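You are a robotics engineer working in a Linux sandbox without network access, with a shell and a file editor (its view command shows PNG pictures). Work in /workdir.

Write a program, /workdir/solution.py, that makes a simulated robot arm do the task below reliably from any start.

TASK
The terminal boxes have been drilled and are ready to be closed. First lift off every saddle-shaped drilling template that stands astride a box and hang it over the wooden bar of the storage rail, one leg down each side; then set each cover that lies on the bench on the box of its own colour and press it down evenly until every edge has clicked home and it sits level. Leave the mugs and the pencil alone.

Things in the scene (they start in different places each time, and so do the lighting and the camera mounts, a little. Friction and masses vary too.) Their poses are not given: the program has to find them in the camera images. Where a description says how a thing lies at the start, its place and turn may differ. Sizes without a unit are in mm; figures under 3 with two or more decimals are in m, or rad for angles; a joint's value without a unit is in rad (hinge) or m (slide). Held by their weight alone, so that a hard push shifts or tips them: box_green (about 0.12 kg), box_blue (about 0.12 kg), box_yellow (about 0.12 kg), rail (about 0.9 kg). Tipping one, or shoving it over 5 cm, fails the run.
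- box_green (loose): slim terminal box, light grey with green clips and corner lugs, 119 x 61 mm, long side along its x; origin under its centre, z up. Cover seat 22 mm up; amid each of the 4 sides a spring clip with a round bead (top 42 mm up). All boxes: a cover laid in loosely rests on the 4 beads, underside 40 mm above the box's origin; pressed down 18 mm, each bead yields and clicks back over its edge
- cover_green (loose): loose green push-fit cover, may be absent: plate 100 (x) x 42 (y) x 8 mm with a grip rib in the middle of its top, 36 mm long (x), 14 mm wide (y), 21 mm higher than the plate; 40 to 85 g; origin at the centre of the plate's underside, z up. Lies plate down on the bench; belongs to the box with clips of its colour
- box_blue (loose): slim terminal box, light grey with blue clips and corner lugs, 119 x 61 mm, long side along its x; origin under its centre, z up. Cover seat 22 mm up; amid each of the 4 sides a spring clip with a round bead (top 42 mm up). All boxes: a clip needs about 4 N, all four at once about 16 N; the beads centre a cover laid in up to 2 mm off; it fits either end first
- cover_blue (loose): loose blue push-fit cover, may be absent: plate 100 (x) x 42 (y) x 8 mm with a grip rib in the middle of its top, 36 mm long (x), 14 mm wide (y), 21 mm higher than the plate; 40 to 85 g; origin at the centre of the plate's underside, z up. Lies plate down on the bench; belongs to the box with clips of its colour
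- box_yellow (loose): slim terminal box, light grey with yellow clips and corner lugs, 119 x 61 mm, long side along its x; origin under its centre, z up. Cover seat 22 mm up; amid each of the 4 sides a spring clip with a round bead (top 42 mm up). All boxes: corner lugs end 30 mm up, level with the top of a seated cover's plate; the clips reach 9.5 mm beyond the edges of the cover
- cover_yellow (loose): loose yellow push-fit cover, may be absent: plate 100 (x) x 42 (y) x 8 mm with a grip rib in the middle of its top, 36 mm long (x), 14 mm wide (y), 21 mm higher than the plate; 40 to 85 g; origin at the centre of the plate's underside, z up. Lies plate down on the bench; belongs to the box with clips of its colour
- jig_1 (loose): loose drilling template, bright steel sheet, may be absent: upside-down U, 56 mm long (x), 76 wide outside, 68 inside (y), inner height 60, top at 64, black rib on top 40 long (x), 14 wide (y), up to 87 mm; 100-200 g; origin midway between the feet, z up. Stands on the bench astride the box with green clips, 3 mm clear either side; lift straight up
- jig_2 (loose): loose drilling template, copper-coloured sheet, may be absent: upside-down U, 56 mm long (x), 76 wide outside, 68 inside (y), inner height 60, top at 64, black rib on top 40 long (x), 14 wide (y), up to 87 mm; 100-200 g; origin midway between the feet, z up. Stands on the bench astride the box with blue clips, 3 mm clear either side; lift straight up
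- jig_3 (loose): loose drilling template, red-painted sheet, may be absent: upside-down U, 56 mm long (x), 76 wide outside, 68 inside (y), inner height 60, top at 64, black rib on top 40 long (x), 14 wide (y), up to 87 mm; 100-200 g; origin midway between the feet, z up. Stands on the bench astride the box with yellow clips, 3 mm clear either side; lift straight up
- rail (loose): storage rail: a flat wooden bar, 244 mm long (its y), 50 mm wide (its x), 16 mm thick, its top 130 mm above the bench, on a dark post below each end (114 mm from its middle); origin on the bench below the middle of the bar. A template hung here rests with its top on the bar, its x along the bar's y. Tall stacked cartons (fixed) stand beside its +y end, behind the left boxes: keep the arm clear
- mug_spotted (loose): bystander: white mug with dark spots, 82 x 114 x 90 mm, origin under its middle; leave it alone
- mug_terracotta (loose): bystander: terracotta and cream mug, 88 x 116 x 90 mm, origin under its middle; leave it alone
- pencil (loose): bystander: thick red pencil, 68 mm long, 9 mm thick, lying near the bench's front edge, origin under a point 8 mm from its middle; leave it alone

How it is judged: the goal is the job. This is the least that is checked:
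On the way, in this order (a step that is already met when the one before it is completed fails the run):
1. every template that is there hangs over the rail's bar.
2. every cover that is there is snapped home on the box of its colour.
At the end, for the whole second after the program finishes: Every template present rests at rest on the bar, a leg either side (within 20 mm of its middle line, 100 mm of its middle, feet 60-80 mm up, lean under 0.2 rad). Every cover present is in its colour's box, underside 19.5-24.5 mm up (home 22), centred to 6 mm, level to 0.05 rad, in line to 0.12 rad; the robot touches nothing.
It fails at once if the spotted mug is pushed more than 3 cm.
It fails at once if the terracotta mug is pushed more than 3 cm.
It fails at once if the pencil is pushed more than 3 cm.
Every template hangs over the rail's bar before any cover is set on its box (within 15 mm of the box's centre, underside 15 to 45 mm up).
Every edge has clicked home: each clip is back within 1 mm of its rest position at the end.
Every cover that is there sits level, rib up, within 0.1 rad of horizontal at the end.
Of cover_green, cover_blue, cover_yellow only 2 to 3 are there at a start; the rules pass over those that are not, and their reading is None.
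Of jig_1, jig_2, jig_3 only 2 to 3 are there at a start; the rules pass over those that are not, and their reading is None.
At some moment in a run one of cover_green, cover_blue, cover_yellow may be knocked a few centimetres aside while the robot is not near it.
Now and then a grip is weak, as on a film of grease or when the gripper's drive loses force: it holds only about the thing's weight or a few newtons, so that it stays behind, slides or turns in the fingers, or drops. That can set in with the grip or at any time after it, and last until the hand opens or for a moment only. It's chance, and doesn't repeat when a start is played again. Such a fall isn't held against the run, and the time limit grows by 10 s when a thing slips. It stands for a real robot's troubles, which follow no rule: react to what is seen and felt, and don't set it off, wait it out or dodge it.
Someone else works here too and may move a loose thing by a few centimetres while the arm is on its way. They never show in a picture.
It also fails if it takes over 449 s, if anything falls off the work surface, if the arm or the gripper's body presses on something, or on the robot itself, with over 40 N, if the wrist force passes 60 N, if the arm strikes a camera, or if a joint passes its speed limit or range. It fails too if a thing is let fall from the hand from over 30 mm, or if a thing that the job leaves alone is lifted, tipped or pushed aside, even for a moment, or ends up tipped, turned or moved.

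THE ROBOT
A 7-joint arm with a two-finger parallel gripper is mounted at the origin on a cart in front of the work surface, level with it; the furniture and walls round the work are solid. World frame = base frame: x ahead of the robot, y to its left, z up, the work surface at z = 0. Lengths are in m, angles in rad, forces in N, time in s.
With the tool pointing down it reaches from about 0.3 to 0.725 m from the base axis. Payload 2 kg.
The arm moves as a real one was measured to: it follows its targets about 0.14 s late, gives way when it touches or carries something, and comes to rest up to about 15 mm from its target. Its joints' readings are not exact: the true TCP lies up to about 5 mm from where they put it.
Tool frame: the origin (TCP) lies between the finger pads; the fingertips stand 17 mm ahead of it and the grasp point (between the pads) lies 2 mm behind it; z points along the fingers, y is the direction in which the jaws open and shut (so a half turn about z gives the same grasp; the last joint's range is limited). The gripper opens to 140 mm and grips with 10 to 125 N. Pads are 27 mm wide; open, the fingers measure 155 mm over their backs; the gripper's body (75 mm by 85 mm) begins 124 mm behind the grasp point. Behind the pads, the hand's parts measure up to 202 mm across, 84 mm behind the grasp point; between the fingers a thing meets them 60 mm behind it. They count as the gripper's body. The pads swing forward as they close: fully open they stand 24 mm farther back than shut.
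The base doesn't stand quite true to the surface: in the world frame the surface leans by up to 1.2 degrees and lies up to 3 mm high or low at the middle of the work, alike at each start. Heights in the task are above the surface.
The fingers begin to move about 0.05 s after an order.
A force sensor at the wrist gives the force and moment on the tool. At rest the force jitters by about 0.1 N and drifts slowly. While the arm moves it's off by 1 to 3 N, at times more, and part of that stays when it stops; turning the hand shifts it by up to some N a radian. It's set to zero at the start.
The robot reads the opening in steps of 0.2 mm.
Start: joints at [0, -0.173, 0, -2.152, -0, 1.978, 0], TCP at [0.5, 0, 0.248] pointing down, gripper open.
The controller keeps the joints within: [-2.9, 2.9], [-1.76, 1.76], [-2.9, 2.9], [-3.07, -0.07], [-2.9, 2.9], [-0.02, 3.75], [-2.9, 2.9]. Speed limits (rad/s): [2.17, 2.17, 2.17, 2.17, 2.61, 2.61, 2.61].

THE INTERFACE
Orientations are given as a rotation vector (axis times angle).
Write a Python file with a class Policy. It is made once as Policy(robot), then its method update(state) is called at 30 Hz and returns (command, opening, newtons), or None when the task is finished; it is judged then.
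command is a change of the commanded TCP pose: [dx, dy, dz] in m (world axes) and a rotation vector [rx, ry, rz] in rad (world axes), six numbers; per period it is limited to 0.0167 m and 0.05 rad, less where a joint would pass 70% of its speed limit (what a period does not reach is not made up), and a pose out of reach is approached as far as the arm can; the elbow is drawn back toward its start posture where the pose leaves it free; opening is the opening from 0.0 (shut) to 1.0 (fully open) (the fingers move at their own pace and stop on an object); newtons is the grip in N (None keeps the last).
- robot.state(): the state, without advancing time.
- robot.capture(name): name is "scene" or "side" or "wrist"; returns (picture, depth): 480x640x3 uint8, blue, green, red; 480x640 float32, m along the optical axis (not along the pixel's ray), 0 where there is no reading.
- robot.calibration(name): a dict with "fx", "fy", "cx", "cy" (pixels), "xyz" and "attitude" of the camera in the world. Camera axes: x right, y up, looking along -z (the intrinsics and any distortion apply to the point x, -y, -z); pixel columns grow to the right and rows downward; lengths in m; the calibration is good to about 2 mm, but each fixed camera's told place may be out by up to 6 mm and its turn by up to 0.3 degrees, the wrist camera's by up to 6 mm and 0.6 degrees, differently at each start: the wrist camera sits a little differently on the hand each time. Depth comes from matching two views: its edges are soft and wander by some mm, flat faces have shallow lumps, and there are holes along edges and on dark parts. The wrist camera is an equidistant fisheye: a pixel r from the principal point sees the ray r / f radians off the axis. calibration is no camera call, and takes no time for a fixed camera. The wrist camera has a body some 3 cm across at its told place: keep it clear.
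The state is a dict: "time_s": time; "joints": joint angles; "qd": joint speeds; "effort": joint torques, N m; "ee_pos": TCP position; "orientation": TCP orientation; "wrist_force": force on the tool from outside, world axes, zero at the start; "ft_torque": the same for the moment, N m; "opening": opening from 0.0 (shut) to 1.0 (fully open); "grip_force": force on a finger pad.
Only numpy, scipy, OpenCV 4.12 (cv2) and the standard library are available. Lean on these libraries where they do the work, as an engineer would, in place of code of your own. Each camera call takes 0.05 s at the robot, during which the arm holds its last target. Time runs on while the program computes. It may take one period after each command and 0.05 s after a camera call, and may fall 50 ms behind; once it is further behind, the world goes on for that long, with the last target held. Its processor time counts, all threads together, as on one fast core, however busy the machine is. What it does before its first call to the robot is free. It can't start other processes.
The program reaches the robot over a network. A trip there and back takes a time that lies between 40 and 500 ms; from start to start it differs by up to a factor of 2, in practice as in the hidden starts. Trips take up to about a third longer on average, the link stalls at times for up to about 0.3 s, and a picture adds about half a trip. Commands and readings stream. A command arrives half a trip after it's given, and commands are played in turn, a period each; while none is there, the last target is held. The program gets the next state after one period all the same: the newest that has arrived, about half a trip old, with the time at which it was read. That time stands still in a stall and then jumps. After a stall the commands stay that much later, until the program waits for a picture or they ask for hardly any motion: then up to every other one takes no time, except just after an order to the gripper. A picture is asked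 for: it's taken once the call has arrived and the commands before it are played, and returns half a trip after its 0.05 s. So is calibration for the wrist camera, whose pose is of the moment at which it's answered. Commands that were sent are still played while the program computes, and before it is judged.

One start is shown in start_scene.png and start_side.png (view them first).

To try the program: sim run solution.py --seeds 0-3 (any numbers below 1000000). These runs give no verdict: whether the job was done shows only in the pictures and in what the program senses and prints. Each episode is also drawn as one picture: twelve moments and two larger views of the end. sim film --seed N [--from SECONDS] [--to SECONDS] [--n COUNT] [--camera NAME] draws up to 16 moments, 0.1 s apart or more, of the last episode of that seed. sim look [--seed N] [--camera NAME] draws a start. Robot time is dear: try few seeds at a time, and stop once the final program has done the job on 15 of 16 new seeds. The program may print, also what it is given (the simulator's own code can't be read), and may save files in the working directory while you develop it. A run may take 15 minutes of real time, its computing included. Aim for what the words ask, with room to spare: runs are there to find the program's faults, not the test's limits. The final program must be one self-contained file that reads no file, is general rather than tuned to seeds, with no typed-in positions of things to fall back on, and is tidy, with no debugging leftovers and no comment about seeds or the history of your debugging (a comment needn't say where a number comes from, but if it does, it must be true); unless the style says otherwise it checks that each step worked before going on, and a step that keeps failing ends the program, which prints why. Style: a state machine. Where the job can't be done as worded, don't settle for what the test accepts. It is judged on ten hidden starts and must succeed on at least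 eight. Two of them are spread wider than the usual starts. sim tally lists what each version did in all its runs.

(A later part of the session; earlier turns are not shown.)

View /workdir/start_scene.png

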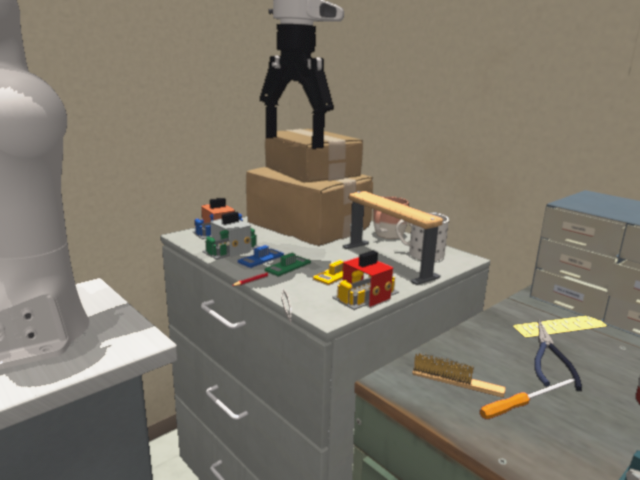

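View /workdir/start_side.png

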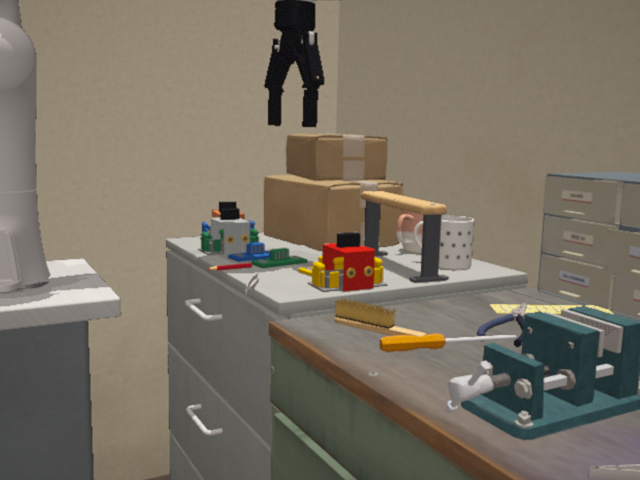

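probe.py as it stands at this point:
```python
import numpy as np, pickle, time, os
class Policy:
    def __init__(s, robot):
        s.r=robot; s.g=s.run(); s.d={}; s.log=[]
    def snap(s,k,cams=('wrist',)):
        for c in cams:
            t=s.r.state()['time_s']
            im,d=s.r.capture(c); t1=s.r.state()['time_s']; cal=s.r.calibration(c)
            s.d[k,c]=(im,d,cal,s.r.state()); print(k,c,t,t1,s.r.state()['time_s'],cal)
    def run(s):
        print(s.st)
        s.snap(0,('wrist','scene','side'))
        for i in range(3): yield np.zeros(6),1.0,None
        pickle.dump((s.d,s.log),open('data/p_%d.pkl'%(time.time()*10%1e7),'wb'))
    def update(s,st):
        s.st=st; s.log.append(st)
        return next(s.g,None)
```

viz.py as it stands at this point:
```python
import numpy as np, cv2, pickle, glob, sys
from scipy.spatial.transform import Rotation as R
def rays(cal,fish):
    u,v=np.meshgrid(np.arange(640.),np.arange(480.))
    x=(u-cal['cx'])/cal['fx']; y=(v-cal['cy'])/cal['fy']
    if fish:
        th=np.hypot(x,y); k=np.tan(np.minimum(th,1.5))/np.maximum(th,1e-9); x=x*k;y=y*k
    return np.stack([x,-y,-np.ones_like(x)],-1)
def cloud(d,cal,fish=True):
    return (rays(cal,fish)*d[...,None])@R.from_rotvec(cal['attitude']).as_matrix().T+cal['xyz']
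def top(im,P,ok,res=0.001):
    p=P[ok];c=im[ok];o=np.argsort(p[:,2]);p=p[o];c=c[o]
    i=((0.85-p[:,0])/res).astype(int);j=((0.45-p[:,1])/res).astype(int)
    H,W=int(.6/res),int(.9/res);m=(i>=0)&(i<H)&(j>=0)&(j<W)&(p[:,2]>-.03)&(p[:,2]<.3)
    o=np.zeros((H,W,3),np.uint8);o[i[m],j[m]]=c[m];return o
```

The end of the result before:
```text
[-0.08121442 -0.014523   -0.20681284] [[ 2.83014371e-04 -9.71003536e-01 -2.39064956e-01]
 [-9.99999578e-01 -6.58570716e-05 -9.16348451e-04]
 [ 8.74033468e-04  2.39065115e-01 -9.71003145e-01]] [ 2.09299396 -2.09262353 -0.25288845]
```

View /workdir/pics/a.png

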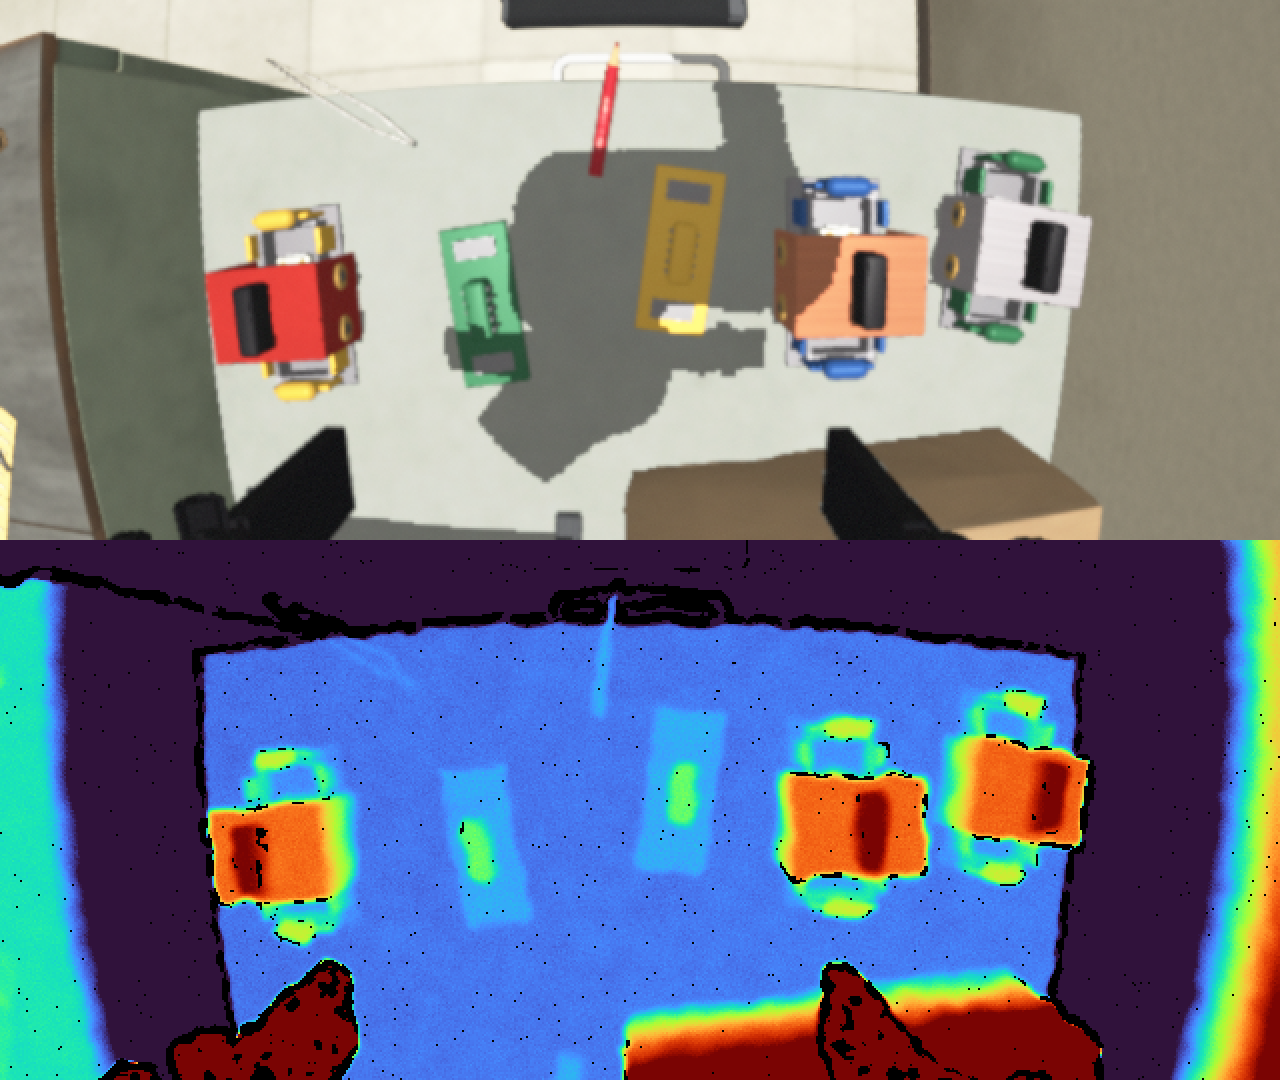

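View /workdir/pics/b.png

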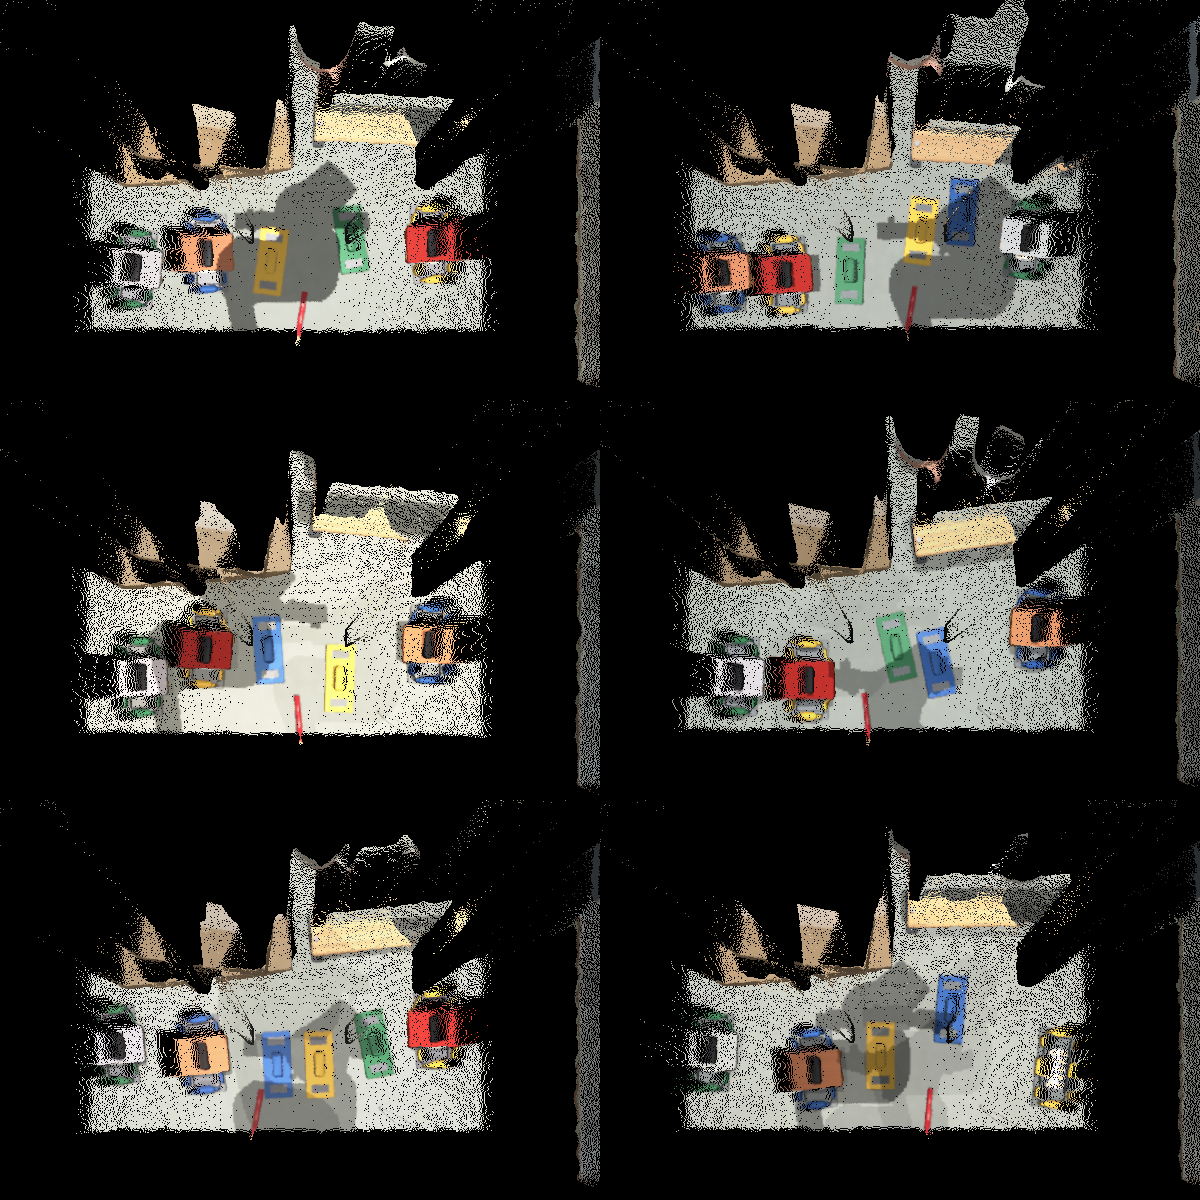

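```bash
cd /workdir; cat > probe.py <<'E'
import numpy as np, pickle, time, os
from scipy.spatial.transform import Rotation as R
DOWN=R.from_rotvec([np.pi,0,0])
class Policy:
    def __init__(s, robot):
        s.r=robot; s.g=s.run(); s.d={}; s.log=[]; s.p=np.array([.5,0,.248]); s.yaw=0; s.o=1.
    def snap(s,k,cams=('wrist',)):
        for c in cams:
            im,d=s.r.capture(c); cal=s.r.calibration(c)
            s.d[k,c]=(im,d,cal,s.r.state()); st=s.r.state(); print(k,round(st['time_s'],1),((st['ee_pos']-s.p)*1e3).round(1),(R.from_rotvec(st['orientation'])*(R.from_rotvec([0,0,s.yaw])*DOWN).inv()).as_rotvec().round(4),st['wrist_force'].round(1))
    def wait(s,t):
        for i in range(int(t*30)): yield np.zeros(6),s.o,None
    def go(s,p,yaw,v=.15,w=1.):
        p0=s.p.copy();y0=s.yaw;p=np.array(p,float)
        n=int(30*max(.4,1.6*np.linalg.norm(p-p0)/v,1.6*abs(yaw-y0)/.9))
        for i in range(1,n+1):
            a=.5-.5*np.cos(np.pi*i/n);q=p0+a*(p-p0);y=y0+a*(yaw-y0)
            c=np.r_[q-s.p,0,0,y-s.yaw];s.p=q;s.yaw=y
            yield c,s.o,None
        yield from s.wait(w)
    def run(s):
        s.snap(0,('wrist','scene','side'))
        s.o=0.25; yield from s.wait(1.5); s.snap('part')
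        s.o=0.; yield from s.wait(1.); s.snap('shut')
        s.o=.25
        yield from s.go([.5,-.1,.27],0); s.snap('y0')
        yield from s.go([.5,-.1,.27],np.pi/2); s.snap('y90')
        yield from s.go([.6,-.15,.27],np.pi/2); s.snap('rail')
        yield from s.go([.5,-.1,.27],0); s.snap('y0b')
        yield from s.go([.46,-.21,.16],0); s.snap('b160')
        yield from s.go([.46,-.21,.11],0); s.snap('b110')
        for k in range(4):
            yield from s.go(s.p+[.002,0,0],0,w=.7); s.snap('x%d'%k)
        for k in range(4):
            yield from s.go(s.p+[0,.002,0],0,w=.7); s.snap('yy%d'%k)
        for k in range(3):
            yield from s.go(s.p+[-.002,-.002,-.002],0,w=.7); s.snap('back%d'%k)
        yield from s.go([.48,-.05,.11],0); s.snap('c110')
        yield from s.go([.48,0,.16],0,w=0)
        yield from s.go([.46,.15,.16],0); s.snap('j160')
        pickle.dump((s.d,s.log),open('data/q_%d.pkl'%os.getpid(),'wb'))
    def update(s,st):
        s.st=st; s.log.append((st,s.p.copy(),s.yaw))
        return next(s.g,None)
E
sim run probe.py --seeds 1; ls data
```

```text
seed 1: ran (53.94 s, 0.12 s of it while the program computed)
  peaks (forces smoothed over 0.04 s; joint_speed as a share of its limit): {'wrist_N': 1.13, 'joint_speed': 0.35}; upsets: ['cover_blue knocked at 49.8 s']
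  printed:
    0 0.6 [ 0.2  0.  -0.1] [-0.      0.0005  0.0001] [-0.   0.   0.1]
    0 1.0 [ 0.2 -0.  -0.1] [-0.      0.0004 -0.    ] [-0.1  0.1 -0. ]
    0 1.4 [ 0.2 -0.  -0.1] [-0.      0.0004 -0.    ] [-0.   0.1  0. ]
    part 3.5 [ 0.2  0.  -0.1] [0.     0.0005 0.    ] [-0.   0.2  0. ]
    shut 5.3 [ 0.2  0.  -0.1] [-0.      0.0004  0.    ] [-0.2  0.3 -0. ]
    y0 8.0 [-1.6  6.4 -3.4] [ 0.0103 -0.0104 -0.013 ] [0.1 0.1 0.3]
    y90 12.5 [-1.7  6.1 -3.4] [ 0.0092 -0.0102 -0.0121] [0.9 5.4 0.1]
    rail 15.3 [-1.7  0.8 -4.2] [-0.0134 -0.0025 -0.01  ] [ 0.8  5.9 -0.2]
    y0b 19.8 [ 4.9 -0.7 -3.8] [0.0028 0.0171 0.0178] [ 0.3 -0.  -0.1]
    b160 23.1 [0.8 4.7 0.8] [ 0.0072  0.0058 -0.0125] [0.1 0.4 0.3]
    b110 25.4 [-0.2  3.5 -2.6] [ 0.0022  0.0102 -0.0111] [0.  0.3 0.2]
    x0 27.1 [-1.6  4.1 -2.6] [ 0.0019  0.0093 -0.0096] [ 0. -0. -0.]
    x1 28.9 [-3.   4.6 -2.5] [ 0.0016  0.0083 -0.0082] [0.2 0.2 0.1]
    x2 30.7 [-4.2  5.  -2.1] [ 0.0011  0.007  -0.0067] [0.2 0.2 0.1]
    x3 32.5 [-4.5  5.1 -1. ] [ 0.      0.0046 -0.0053] [-0.2 -0.1  0.2]
    yy0 34.3 [-3.9  4.6 -1. ] [ 0.      0.0046 -0.0021] [-0.2 -0.2  0.1]
    yy1 36.1 [-3.3  4.  -1. ] [0.0001 0.0047 0.0008] [-0.   0.1  0.4]
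    yy2 37.9 [-2.8  3.3 -1. ] [0.0001 0.0046 0.0035] [-0.1 -0.2  0.2]
    yy3 39.7 [-2.2  2.4 -1. ] [0.0001 0.0046 0.006 ] [ 0.2 -0.   0.3]
    back0 41.5 [-0.6  3.6  1. ] [0.0001 0.0045 0.0042] [0.2 0.2 0.5]
    back1 43.2 [0.1 3.8 1.9] [ 0.0009  0.0065 -0.0001] [-0.   0.3  0.2]
    back2 45.0 [0.7 4.  2.1] [ 0.0013  0.0074 -0.0044] [0.1 0.  0.3]
    c110 48.4 [ 5.1 -3.4 -5.8] [-0.0027  0.014   0.018 ] [0.2 0.1 0.3]
    j160 52.4 [ 0.5 -3.3 -4.9] [-0.0024 -0.0023  0.015 ] [0.1 0.1 0.1]
seed 1 drawn, picture: /workdir/pics/film_9_1.png
1 run
p_2209963.pkl
p_2209977.pkl
p_2210047.pkl
p_2210051.pkl
p_2210055.pkl
p_2210073.pkl
q_1093.pkl
```

```bash
cd /workdir; cat > v2.py <<'E'
from viz import *
D,L=pickle.load(open('data/q_1093.pkl','rb'))
ks=['part','shut','y90','rail','b160','b110']
T=[D[k,'wrist'][0] for k in ks]
cv2.imwrite('pics/b.png',np.vstack([np.hstack(T[i:i+2]) for i in (0,2,4)]))
im,d,cal,st=D['b110','wrist'];P=cloud(d,cal)
z=cv2.applyColorMap(np.clip((P[...,2]+.01)/.06*255,0,255).astype(np.uint8),cv2.COLORMAP_TURBO);z[d==0]=0
cv2.imwrite('pics/a.png',cv2.resize(np.hstack([im[130:400,210:400],z[130:400,210:400]]),None,fx=4,fy=4,interpolation=cv2.INTER_CUBIC))
for st,p,y in L[70:150:3]: print(round(st['time_s'],2),(p*1e3).round(1),(st['ee_pos']*1e3).round(1),st['opening'].__round__(3),st['wrist_force'].round(1))
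for st,p,y in L[0:70:3]: print(round(st['time_s'],2),round(st['opening'],3),st['grip_force'])
E
python3 v2.py
```

View /workdir/pics/b.png

View /workdir/pics/a.png

```text
4.4 [500.   0. 248.] [500.2   0.  247.9] 0.0 [-0.2  0.2  0. ]
4.49 [500.   0. 248.] [500.2  -0.  247.9] 0.0 [-0.2  0.2 -0.1]
5.3 [ 5.000e+02 -2.000e-01  2.481e+02] [500.2  -0.  247.9] 0.0 [-0.2  0.2 -0.1]
5.4 [500.   -3.8 248.8] [500.2  -0.  248. ] 0.0 [-0.2  0.1 -0. ]
5.47 [500.  -11.3 250.5] [500.2   0.  248. ] 0.0 [-0.3  0.2 -0.1]
5.6 [500.  -22.2 252.9] [500.2  -0.  247.9] 0.042 [-0.3  0.2 -0.1]
5.7 [500.  -35.5 255.8] [ 5.002e+02 -2.000e-01  2.479e+02] 0.219 [-0.4  0.5 -0.2]
5.8 [500. -50. 259.] [500.2  -2.2 247.9] 0.25 [ 0.2  0.8 -0.2]
5.88 [500.  -64.5 262.2] [500.1  -6.5 247.9] 0.25 [-0.2  1.2 -0.3]
5.97 [500.  -77.8 265.1] [500.1 -14.6 248. ] 0.25 [-1.5  0.6 -0.6]
6.09 [500.  -88.7 267.5] [500.4 -29.5 249.7] 0.25 [ 0.3  1.3 -0.1]
6.19 [500.  -96.2 269.2] [500.3 -44.3 252.6] 0.25 [-0.   1.7 -0.1]
6.3 [500.  -99.8 269.9] [500.  -59.9 256.6] 0.25 [ 0.4 -0.1 -0.7]
6.39 [ 500. -100.  270.] [499.5 -71.7 260.1] 0.25 [-0.5  0.7  0. ]
6.49 [ 500. -100.  270.] [499.  -82.3 263.3] 0.25 [ 0.5 -1.  -0.6]
6.6 [ 500. -100.  270.] [498.6 -90.  265.9] 0.25 [-0.1 -0.4 -0.4]
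6.69 [ 500. -100.  270.] [498.4 -92.9 267. ] 0.25 [-0.5 -0.6  0.7]
6.79 [ 500. -100.  270.] [498.5 -93.4 267.2] 0.25 [ 0.   0.4 -0. ]
6.89 [ 500. -100.  270.] [498.4 -93.4 266.9] 0.25 [ 0.   0.2 -0.2]
7.0 [ 500. -100.  270.] [498.4 -93.3 266.6] 0.25 [0.2 0.3 0. ]
7.09 [ 500. -100.  270.] [498.5 -93.1 266.5] 0.25 [ 0.3  0.2 -0.1]
7.2 [ 500. -100.  270.] [498.5 -92.9 266.4] 0.25 [ 0.   0.2 -0. ]
7.29 [ 500. -100.  270.] [498.5 -93.  266.5] 0.25 [ 0.1 -0.1  0. ]
8.08 [ 500. -100.  270.] [498.4 -93.6 266.6] 0.25 [0.1 0.1 0.3]
8.19 [ 500. -100.  270.] [498.4 -93.6 266.6] 0.25 [0.  0.2 0.2]
8.28 [ 500. -100.  270.] [498.4 -93.6 266.6] 0.25 [0.1 0.1 0.2]
8.39 [ 500. -100.  270.] [498.4 -93.6 266.6] 0.25 [0.1 0.  0.3]
0.0 1.0 0.0
1.48 1.0 0.0
1.57 1.0 0.0
1.68 1.0 0.0
1.77 0.855 0.0
1.88 0.662 0.0
1.98 0.498 0.0
2.08 0.32 0.0
2.17 0.25 0.0
2.27 0.25 0.0
2.36 0.25 0.0
2.48 0.25 0.0
2.58 0.25 0.0
2.67 0.25 0.0
2.77 0.25 0.0
2.88 0.25 0.0
3.67 0.25 0.0
3.76 0.25 0.0
3.87 0.25 0.0
3.96 0.12 0.0
4.07 0.0 0.0
4.17 0.0 0.0
4.25 0.0 0.0
4.36 0.0 0.0
```

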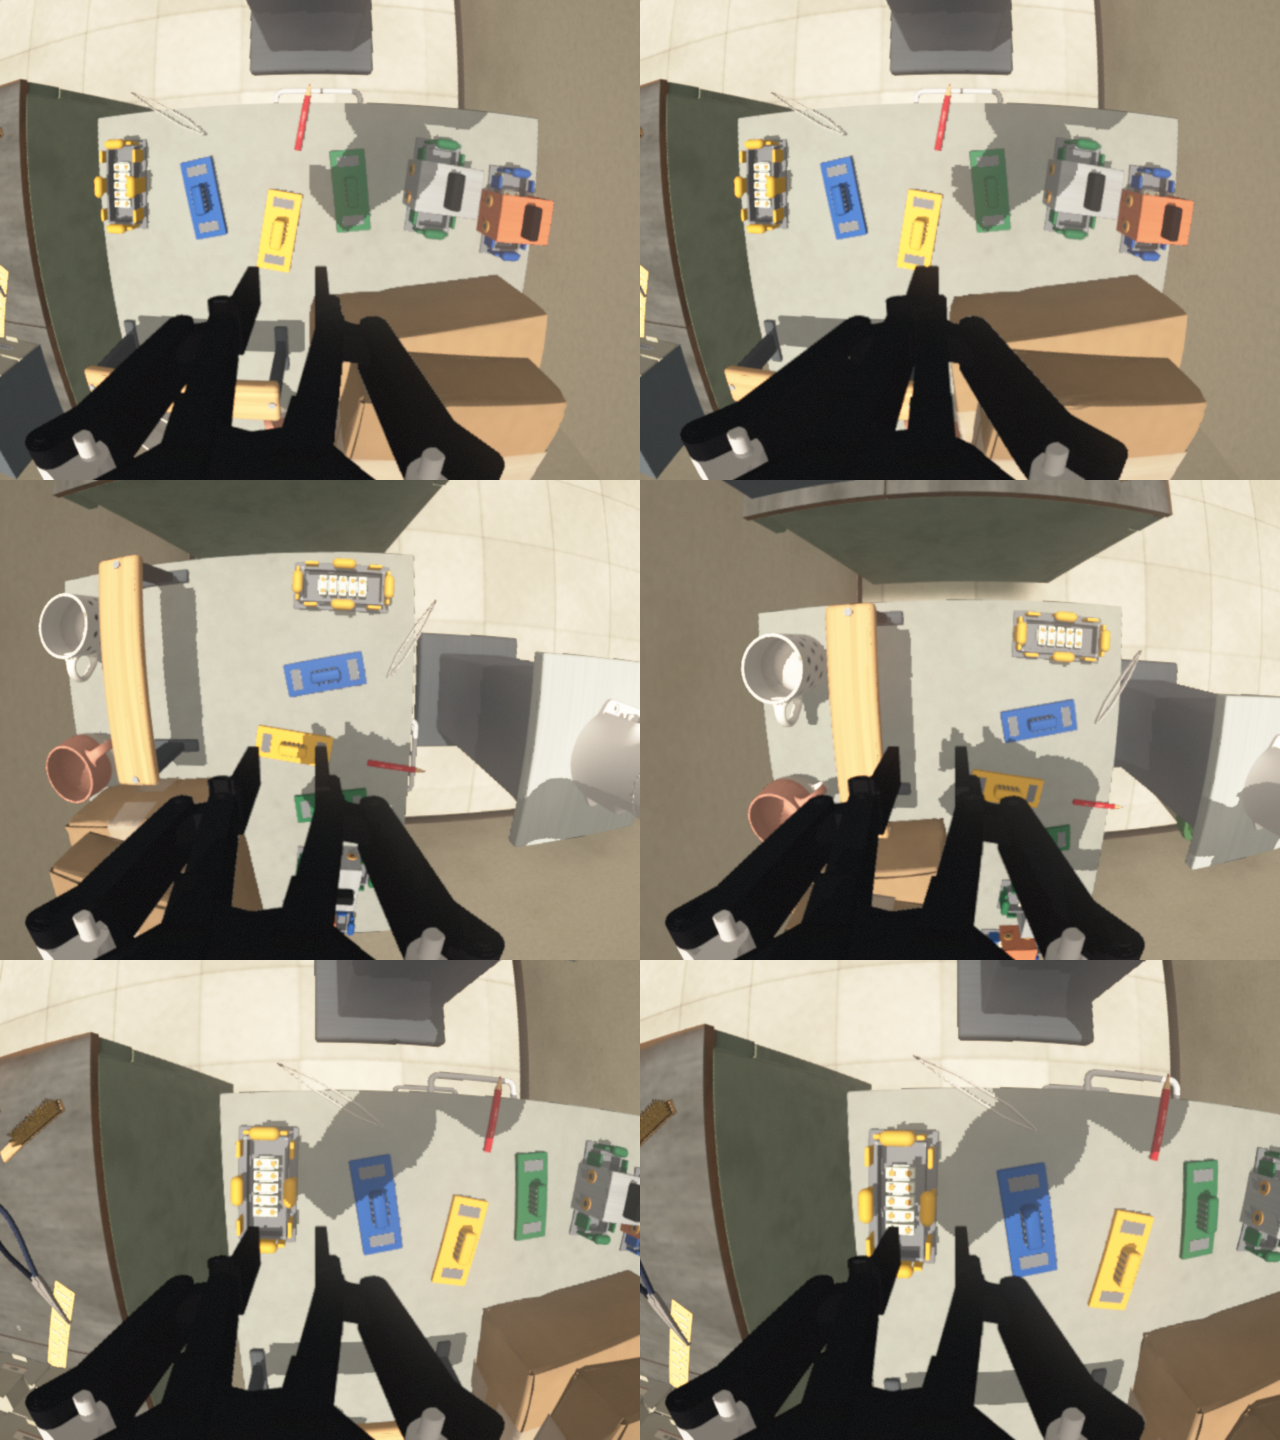

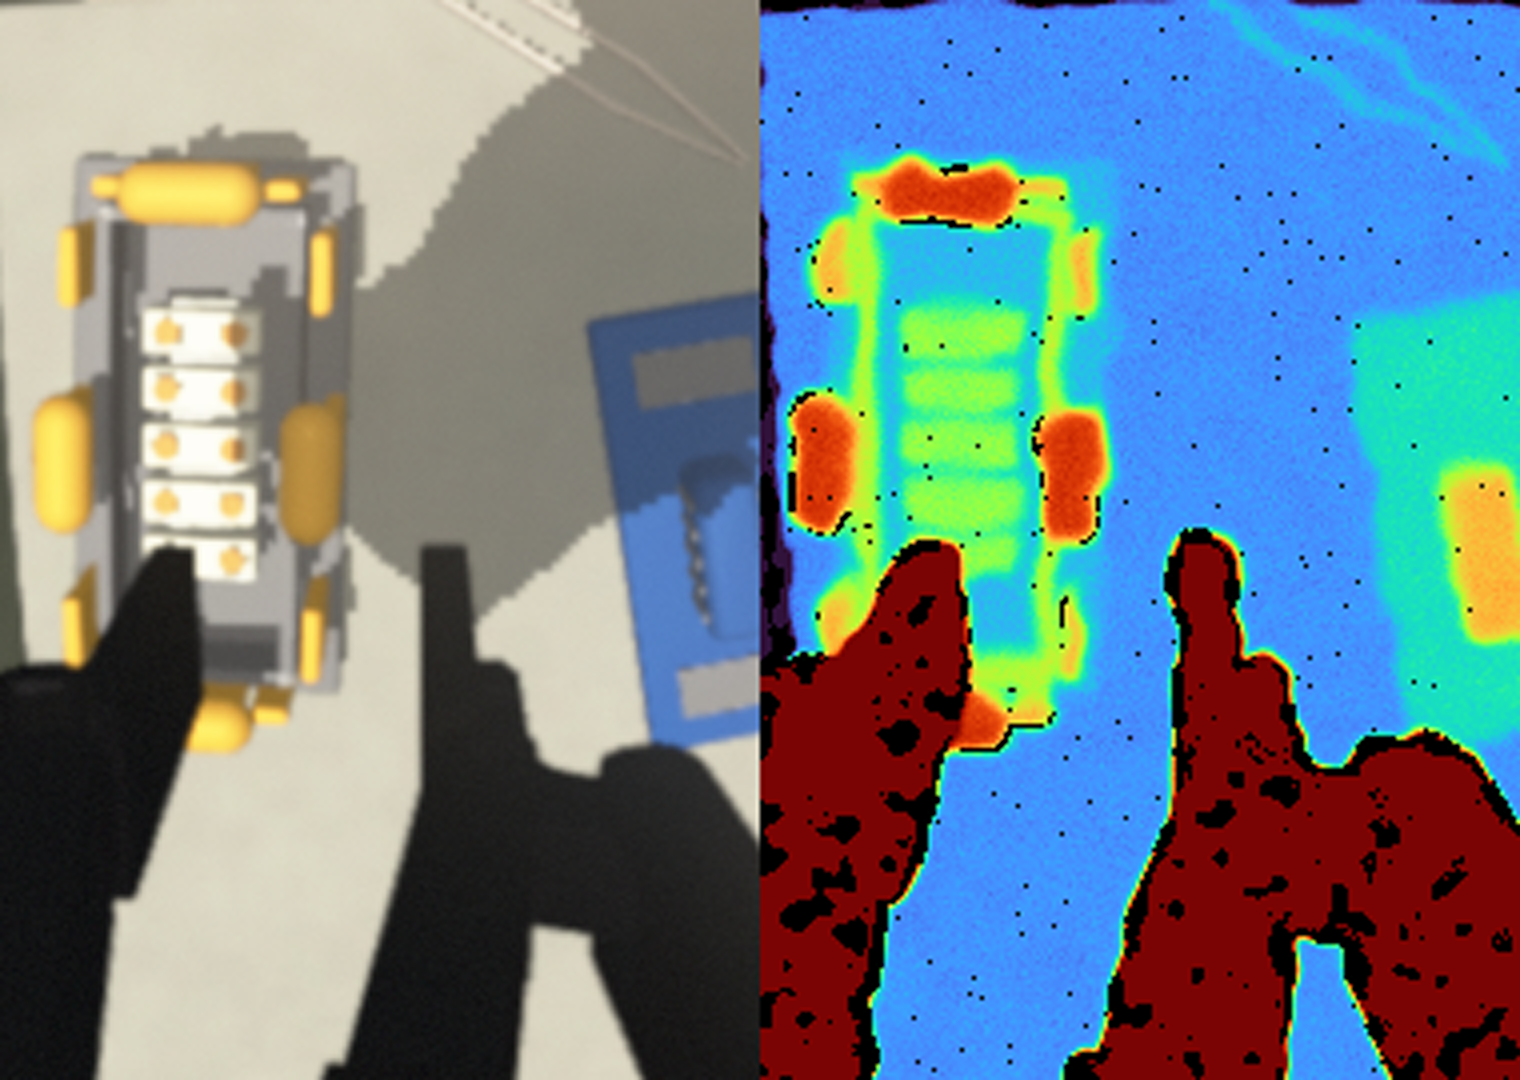

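```bash
cd /workdir; cat > kin.py <<'E'
import numpy as np
from scipy.spatial.transform import Rotation as R
DH=[(0,.333,0),(0,0,-np.pi/2),(0,.316,np.pi/2),(.0825,0,np.pi/2),(-.0825,.384,-np.pi/2),(0,0,np.pi/2),(.088,0,np.pi/2)]
def fk(q,L=.107):
    T=np.eye(4);ax=[];o=[]
    for (a,d,al),t in zip(DH,q):
        ca,sa,c,s=np.cos(al),np.sin(al),np.cos(t),np.sin(t)
        T=T@np.array([[c,-s,0,a],[s*ca,c*ca,-sa,-sa*d],[s*sa,c*sa,ca,ca*d],[0,0,0,1]]);ax.append(T[:3,2]);o.append(T[:3,3])
    p=T[:3,3]+L*T[:3,2];ax=np.array(ax)
    return p,T[:3,:3],np.vstack([np.cross(ax,p-np.array(o)).T,ax.T])
E
cat > v3.py <<'E'
from viz import *
from kin import *
np.set_printoptions(suppress=True,linewidth=200,precision=1)
D,L=pickle.load(open('data/q_1093.pkl','rb'))
for i in (0,300,700,1000):
    st=L[i][0];p,M,J=fk(st['joints'],0);print(1e3*M.T@(st['ee_pos']-p),1e3*(R.from_matrix(M).inv()*R.from_rotvec(st['orientation'])).as_rotvec())
TL=(M.T@(st['ee_pos']-p))[2]
DOWN=R.from_rotvec([np.pi,0,0])
q0=np.array([0,-.173,0,-2.152,0,1.978,0]);q=q0.copy();Q=[]
for st,p,y in L:
    for _ in range(3):
        pp,M,J=fk(q,TL);e=np.r_[p-pp,(R.from_rotvec([0,0,y])*DOWN*R.from_matrix(M).inv()).as_rotvec()]
        Ji=np.linalg.pinv(J);q=q+Ji@e+(np.eye(7)-Ji@J)@(q0-q)*.05
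    Q.append(q)
ts=np.array([l[0]['time_s'] for l in L])
for (k,c),(im,d,cal,st) in D.items():
    if c!='wrist':continue
    i=max(np.searchsorted(ts,st['time_s']-.1)-1,0)
    pp,M,J=fk(st['joints'],TL)
    print(k.__str__().ljust(6),(st['joints']*1e3),(Q[i]-st['joints'])*1e3,st['effort'].round(2).tolist())
E
python3 v3.py
```

```text
[  0.   -0.  333.9] [ 0.  0. -0.]
[  0.    0.  333.9] [-0.  0.  0.]
[  0.   -0.  333.9] [ 0.  0. -0.]
[  0.   -0.  333.9] [ 0.  0. -0.]
0      [    0.   -172.3     0.  -2151.1    -0.   1978.3    -0. ] [-0.  -1.  -0.  -1.   0.   0.5  0. ] [-0.15, -25.46, -0.34, 23.95, 0.62, 2.59, -0.06]
part   [    0.   -172.2     0.  -2151.      0.   1978.3     0. ] [-0.  -1.  -0.  -1.  -0.   0.4 -0. ] [-0.11, -25.55, -0.34, 23.94, 0.67, 2.61, 0.0]
shut   [    0.   -172.3     0.  -2151.      0.   1978.3     0. ] [-0.  -1.  -0.  -1.  -0.   0.4 -0. ] [-0.15, -25.47, -0.33, 23.88, 0.62, 2.61, -0.01]
y0     [ -104.4  -170.2   -83.1 -2102.     -2.2  1940.8  -172.5] [ 21.9  14.7 -25.4  27.  -15.7 -20.4 -10.9] [-1.6, -25.43, 0.7, 25.63, 0.04, 2.26, -0.39]
y90    [ -111.4  -170.1   -76.5 -2102.     -2.2  1940.8 -1744.7] [ 132.2   12.1 -129.2   27.1  -32.   -20.8    3.3] [-1.63, -25.31, 0.6, 25.53, 0.15, 2.15, -0.43]
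rail   [ -182.9   172.    -60.3 -1689.8    -2.2  1867.1 -1802.4] [-62.3  10.5  60.5  26.5   2.1 -21.2 -13.3] [-1.85, -37.44, 0.15, 25.54, 1.02, 2.16, -0.34]
y0b    [ -185.1  -121.1   -10.8 -2044.2    -2.2  1905.9  -212.9] [102.6 -34.4 -97.6 -30.8 -15.6  14.5  29.5] [-1.16, -29.9, 0.17, 23.69, 0.86, 2.89, 0.4]
b160   [ -335.5   -71.2   -85.  -2269.3    -2.2  2190.2  -406.4] [ 138.6   -4.1 -143.8   -6.9  -19.    12.6   -6.1] [-1.69, -27.67, 0.42, 22.55, 0.25, 2.94, -0.38]
b110   [ -363.6     8.3   -57.6 -2326.8    -2.2  2324.9  -408.6] [ 149.3   -7.7 -156.4   -4.4    2.3    6.8  -19.8] [-1.76, -30.1, 0.34, 21.97, 0.5, 2.94, -0.45]
x0     [ -375.      8.4   -44.6 -2326.8    -2.2  2325.9  -408.6] [ 160.3   -2.7 -167.3    1.9    3.8    4.6  -19.3] [-1.73, -29.91, 0.39, 22.34, 0.52, 2.91, -0.36]
x1     [ -382.3     8.4   -36.  -2326.8    -2.2  2326.9  -408.5] [ 167.1    2.4 -173.9    8.     5.3    2.3  -18.7] [-1.74, -29.73, 0.36, 22.69, 0.53, 2.94, -0.3]
x2     [ -386.6     8.4   -30.2 -2326.     -2.2  2327.5  -408.6] [ 170.9    7.5 -177.7   13.5    6.7    0.5  -18.1] [-1.72, -29.5, 0.36, 22.95, 0.56, 2.88, -0.28]
x3     [ -389.      8.4   -26.4 -2323.3    -2.2  2327.5  -408.6] [ 172.8   12.6 -179.5   17.1    8.1   -0.8  -17.5] [-1.76, -29.14, 0.36, 22.94, 0.56, 2.91, -0.22]
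yy0    [ -389.      8.4   -23.2 -2323.3    -2.2  2327.4  -408.6] [ 175.2   10.3 -181.4   14.3    7.4   -0.2  -13.4] [-1.73, -29.16, 0.39, 22.79, 0.57, 2.83, -0.14]
yy1    [ -389.1     8.4   -20.2 -2323.4    -2.2  2327.4  -408.6] [ 177.7    8.  -183.2   11.6    6.8    0.4   -9.4] [-1.65, -29.28, 0.32, 22.6, 0.6, 2.85, -0.03]
yy2    [ -389.      8.4   -17.5 -2323.3    -2.2  2327.4  -408.6] [ 180.     5.8 -184.7    8.8    6.1    1.    -5.4] [-1.53, -29.32, 0.31, 22.45, 0.6, 2.78, 0.02]
yy3    [ -389.      8.4   -15.  -2323.3    -2.2  2327.4  -408.5] [ 182.4    3.5 -186.     6.     5.4    1.6   -1.3] [-1.34, -29.36, 0.31, 22.22, 0.7, 2.76, 0.05]
back0  [ -390.8     8.4   -15.  -2323.3    -2.2  2327.5  -408.5] [ 181.5    4.1 -188.4    0.7    5.6    7.4   -6.6] [-1.71, -28.98, -0.14, 21.65, 0.64, 2.8, 0.01]
back1  [ -395.2    10.5   -14.9 -2323.3    -2.2  2327.5  -408.5] [ 183.     2.6 -190.9   -4.5    5.9   13.2  -12. ] [-1.67, -28.88, -0.23, 21.22, 0.56, 2.9, -0.09]
back2  [ -399.5    12.6   -15.  -2325.8    -2.2  2331.2  -408.5] [ 184.5    1.2 -193.2   -7.2    6.2   15.4  -17.4] [-1.72, -28.9, -0.27, 21.0, 0.6, 2.95, -0.25]
c110   [ -205.9   -27.3    98.4 -2379.5    -2.2  2338.7  -124. ] [ 157.4  -35.6 -153.6  -29.    -2.6    6.9   23.8] [0.62, -29.98, -0.8, 20.78, 1.06, 2.76, 0.36]
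j160   [  157.5  -134.4   150.2 -2358.1    21.5  2226.6   278.3] [-20.4  -4.4  24.8  10.    8.5 -15.4  14.3] [0.8, -25.96, -1.27, 23.78, 0.8, 2.38, 0.4]
```

```bash
cd /workdir; cat > v4.py <<'E'
from viz import *
np.set_printoptions(suppress=True,linewidth=200,precision=2)
def proj(P,cal):
    p=(P-cal['xyz'])@R.from_rotvec(cal['attitude']).as_matrix();x,y,z=p[...,0],-p[...,1],-p[...,2]
    r=np.hypot(x,y);k=np.arctan2(r,z)/r
    return np.stack([cal['cx']+cal['fx']*x*k,cal['cy']+cal['fy']*y*k],-1)
D,L=pickle.load(open('data/q_1093.pkl','rb'))
V=[(D[k,'wrist'],g,z) for k,g,z in ((0,.14,-.007),('part',.035,.016),('shut',0,.017))]
V+=[(pickle.load(open(f,'rb'))[0][0,'wrist'],.14,-.007) for f in sorted(glob.glob('data/p_*'))[:3]]
rows=[]
for (im,d,cal,st),g,z in V:
    row=[]
    for s in (1,-1):
        c=np.array([[-.0135,s*(g/2+a),z-b] for a,b in ((0,.04),(0,0),(.0075,0),(.0075,.04))])
        uv=proj(R.from_rotvec(st['orientation']).apply(c)+st['ee_pos'],cal)
        o=(uv[1]-[30,20]).astype(int);t=cv2.resize(cv2.convertScaleAbs(im[o[1]:o[1]+60,o[0]:o[0]+60],alpha=1.5),None,fx=6,fy=6,interpolation=cv2.INTER_NEAREST)
        cv2.polylines(t,[((uv-o+.5)*6).astype(np.int32)],False,(0,0,255));row.append(t)
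    rows.append(np.hstack(row))
cv2.imwrite('pics/a.png',np.hstack([np.vstack(rows[:3]),np.vstack(rows[3:])]))
def plane(P,d):
    p=P[(d>0)&(abs(P[...,2])<.02)&(P[...,0]>.38)&(P[...,0]<.75)&(abs(P[...,1])<.28)];A=np.c_[p[:,0]-.5,p[:,1],np.ones(len(p))];m=np.ones(len(p),bool)
    for t in (.008,.004,.002,.0015,.0015):
        c=np.linalg.lstsq(A[m],p[m,2],rcond=None)[0];m=abs(A@c-p[:,2])<t
    return c,np.std((A@c-p[:,2])[m])
for (k,c),(im,d,cal,st) in D.items():
    if c=='wrist':
        P=cloud(d,cal);c,s=plane(P,d);print(k,c*1e3,round(s*1e3,2))
for f in sorted(glob.glob('data/p_*')):
    im,d,cal,st=pickle.load(open(f,'rb'))[0][0,'wrist'];P=cloud(d,cal);c,s=plane(P,d);print(c*1e3,round(s*1e3,2))
    h=P[...,2]-(c[0]*(P[...,0]-.5)+c[1]*P[...,1]+c[2]);m=(d>0)&(im.max(2)>60)&(P[...,1]>0.02)&(P[...,1]<.3)&(P[...,0]>.53)
    print('  carton front by height',[(z,round(np.percentile(P[m&(abs(h-z)<.01)][:,0],1),3)) for z in (.1,.14,.18,.22,.24) if (m&(abs(h-z)<.01)).sum()>20])
E
python3 v4.py
```

View /workdir/pics/a.png

```text
0 [1.2  5.19 2.55] 0.73
part [1.56 5.17 2.56] 0.73
shut [2.02 5.3  2.57] 0.73
y0 [2.06 3.33 2.39] 0.74
y90 [2.92 8.29 2.9 ] 0.74
rail [3.38 9.52 2.43] 0.74
y0b [2.34 4.03 2.36] 0.73
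b160 [1.59 1.84 1.83] 0.69
b110 [1.63 1.74 1.68] 0.67
x0 [1.67 1.82 1.66] 0.66
x1 [1.43 1.77 1.67] 0.66
x2 [1.78 1.71 1.68] 0.67
x3 [1.55 1.77 1.69] 0.67
yy0 [1.58 1.86 1.7 ] 0.67
yy1 [1.67 1.76 1.7 ] 0.67
yy2 [1.6  1.71 1.68] 0.67
yy3 [1.61 1.78 1.69] 0.67
back0 [1.79 1.73 1.69] 0.67
back1 [1.72 1.73 1.67] 0.67
back2 [1.65 1.66 1.65] 0.67
c110 [1.53 3.78 2.1 ] 0.67
j160 [0.1  7.31 2.39] 0.69
[1.63 3.   4.66] 0.73
  carton front by height [(0.1, np.float64(0.57)), (0.14, np.float64(0.574)), (0.18, np.float64(0.566)), (0.22, np.float64(0.556)), (0.24, np.float64(0.582))]
[ 0.43 -1.03  7.56] 0.73
  carton front by height [(0.1, np.float64(0.572)), (0.14, np.float64(0.575)), (0.18, np.float64(0.574)), (0.22, np.float64(0.587)), (0.24, np.float64(0.588))]
[-1.6   7.99 -3.85] 0.73
  carton front by height [(0.1, np.float64(0.567)), (0.14, np.float64(0.57)), (0.18, np.float64(0.557)), (0.22, np.float64(0.574)), (0.24, np.float64(0.584))]
[2.   4.01 3.96] 0.73
  carton front by height [(0.1, np.float64(0.57)), (0.14, np.float64(0.575)), (0.18, np.float64(0.565)), (0.22, np.float64(0.585)), (0.24, np.float64(0.587))]
[ 1.66  5.22 -2.46] 0.73
  carton front by height [(0.1, np.float64(0.567)), (0.14, np.float64(0.572)), (0.18, np.float64(0.559)), (0.22, np.float64(0.565)), (0.24, np.float64(0.583))]
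[ 4.93  9.64 -0.02] 0.73
  carton front by height [(0.1, np.float64(0.571)), (0.14, np.float64(0.575)), (0.18, np.float64(0.567)), (0.22, np.float64(0.583)), (0.24, np.float64(0.585))]
```

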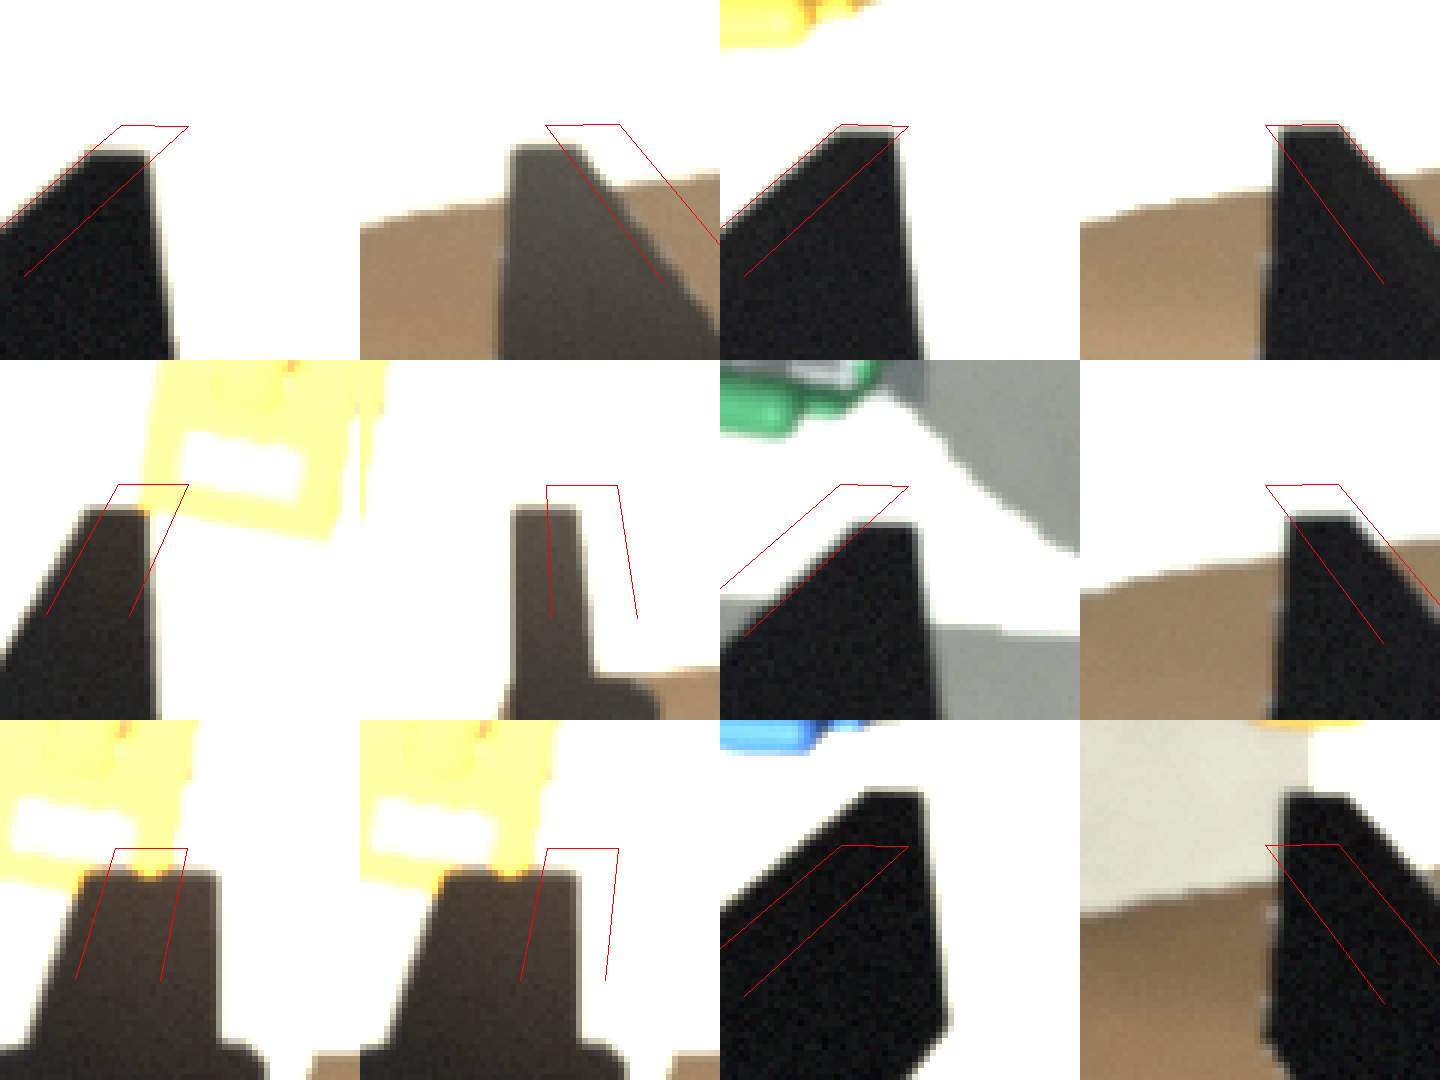

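```bash
cd /workdir; cat > v5.py <<'E'
from viz import *
from kin import *
np.set_printoptions(suppress=True,linewidth=200,precision=2)
def proj(P,cal):
    p=(P-cal['xyz'])@R.from_rotvec(cal['attitude']).as_matrix();x,y,z=p[...,0],-p[...,1],-p[...,2]
    r=np.hypot(x,y);k=np.arctan2(r,z)/r
    return np.stack([cal['cx']+cal['fx']*x*k,cal['cy']+cal['fy']*y*k],-1)
D,L=pickle.load(open('data/q_1093.pkl','rb'))
T=[]
for k in ('b160','b110','y90','c110'):
    im,d,cal,st=D[k,'wrist']
    X,Y=np.meshgrid(np.arange(.36,.51,.0002),np.arange(-.2,-.29,-.0002))
    uv=proj(np.dstack([X,Y,X*0+.0365+.0015]),cal).astype(np.float32)
    t=cv2.remap(im,uv,None,cv2.INTER_CUBIC)[:450,:750].copy()
    t[::50,::5]=0;t[::5,::50]=0;T.append(t)
cv2.imwrite('pics/a.png',np.vstack([np.hstack(T[:2]),np.hstack(T[2:])]))
for k in ('b110','c110','j160','rail'):
    p,M,J=fk(D[k,'wrist'][3]['joints'],.3339)
    for L0 in (.3339,.107):
        J0=fk(D[k,'wrist'][3]['joints'],L0)[2]
        K=J0.T@np.diag([750]*3+[15]*3)@J0+np.diag([40,30,50,25,35,25,10]);C=J@np.linalg.inv(K)@J.T
        print(k,L0,'Fz',C[:,2]*1e3,'diag',np.diag(C)*1e3)
E
python3 v5.py
```

View /workdir/pics/a.png

```text
b110 0.3339 Fz [ 0.14 -0.06  1.06 -0.31 -0.9  -0.  ] diag [ 1.07  1.16  1.06 10.28 11.54 43.83]
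b110 0.107 Fz [ 0.44 -0.18  1.12 -0.59 -1.51  0.01] diag [ 2.27  1.94  1.12 12.72 18.29 42.5 ]
c110 0.3339 Fz [ 0.16 -0.02  1.04 -0.26 -0.92  0.01] diag [ 1.05  1.17  1.04 10.26 11.59 43.97]
c110 0.107 Fz [ 0.48 -0.09  1.1  -0.34 -1.6  -0.  ] diag [ 2.36  1.8   1.1  11.39 19.48 42.6 ]
j160 0.3339 Fz [ 0.15  0.04  1.07  0.12 -1.08  0.  ] diag [ 1.04  1.16  1.07 11.92 12.44 43.54]
j160 0.107 Fz [ 0.48  0.11  1.13  0.34 -1.75 -0.02] diag [ 2.26  1.96  1.13 13.98 19.57 42.18]
rail 0.3339 Fz [ 0.05 -0.01  1.19 -0.25 -1.27  0.01] diag [ 1.04  1.22  1.19 15.13 10.75 41.94]
rail 0.107 Fz [ 0.34 -0.09  1.2  -0.44 -1.74  0.03] diag [ 2.36  2.3   1.2  18.27 19.01 41.03]
```

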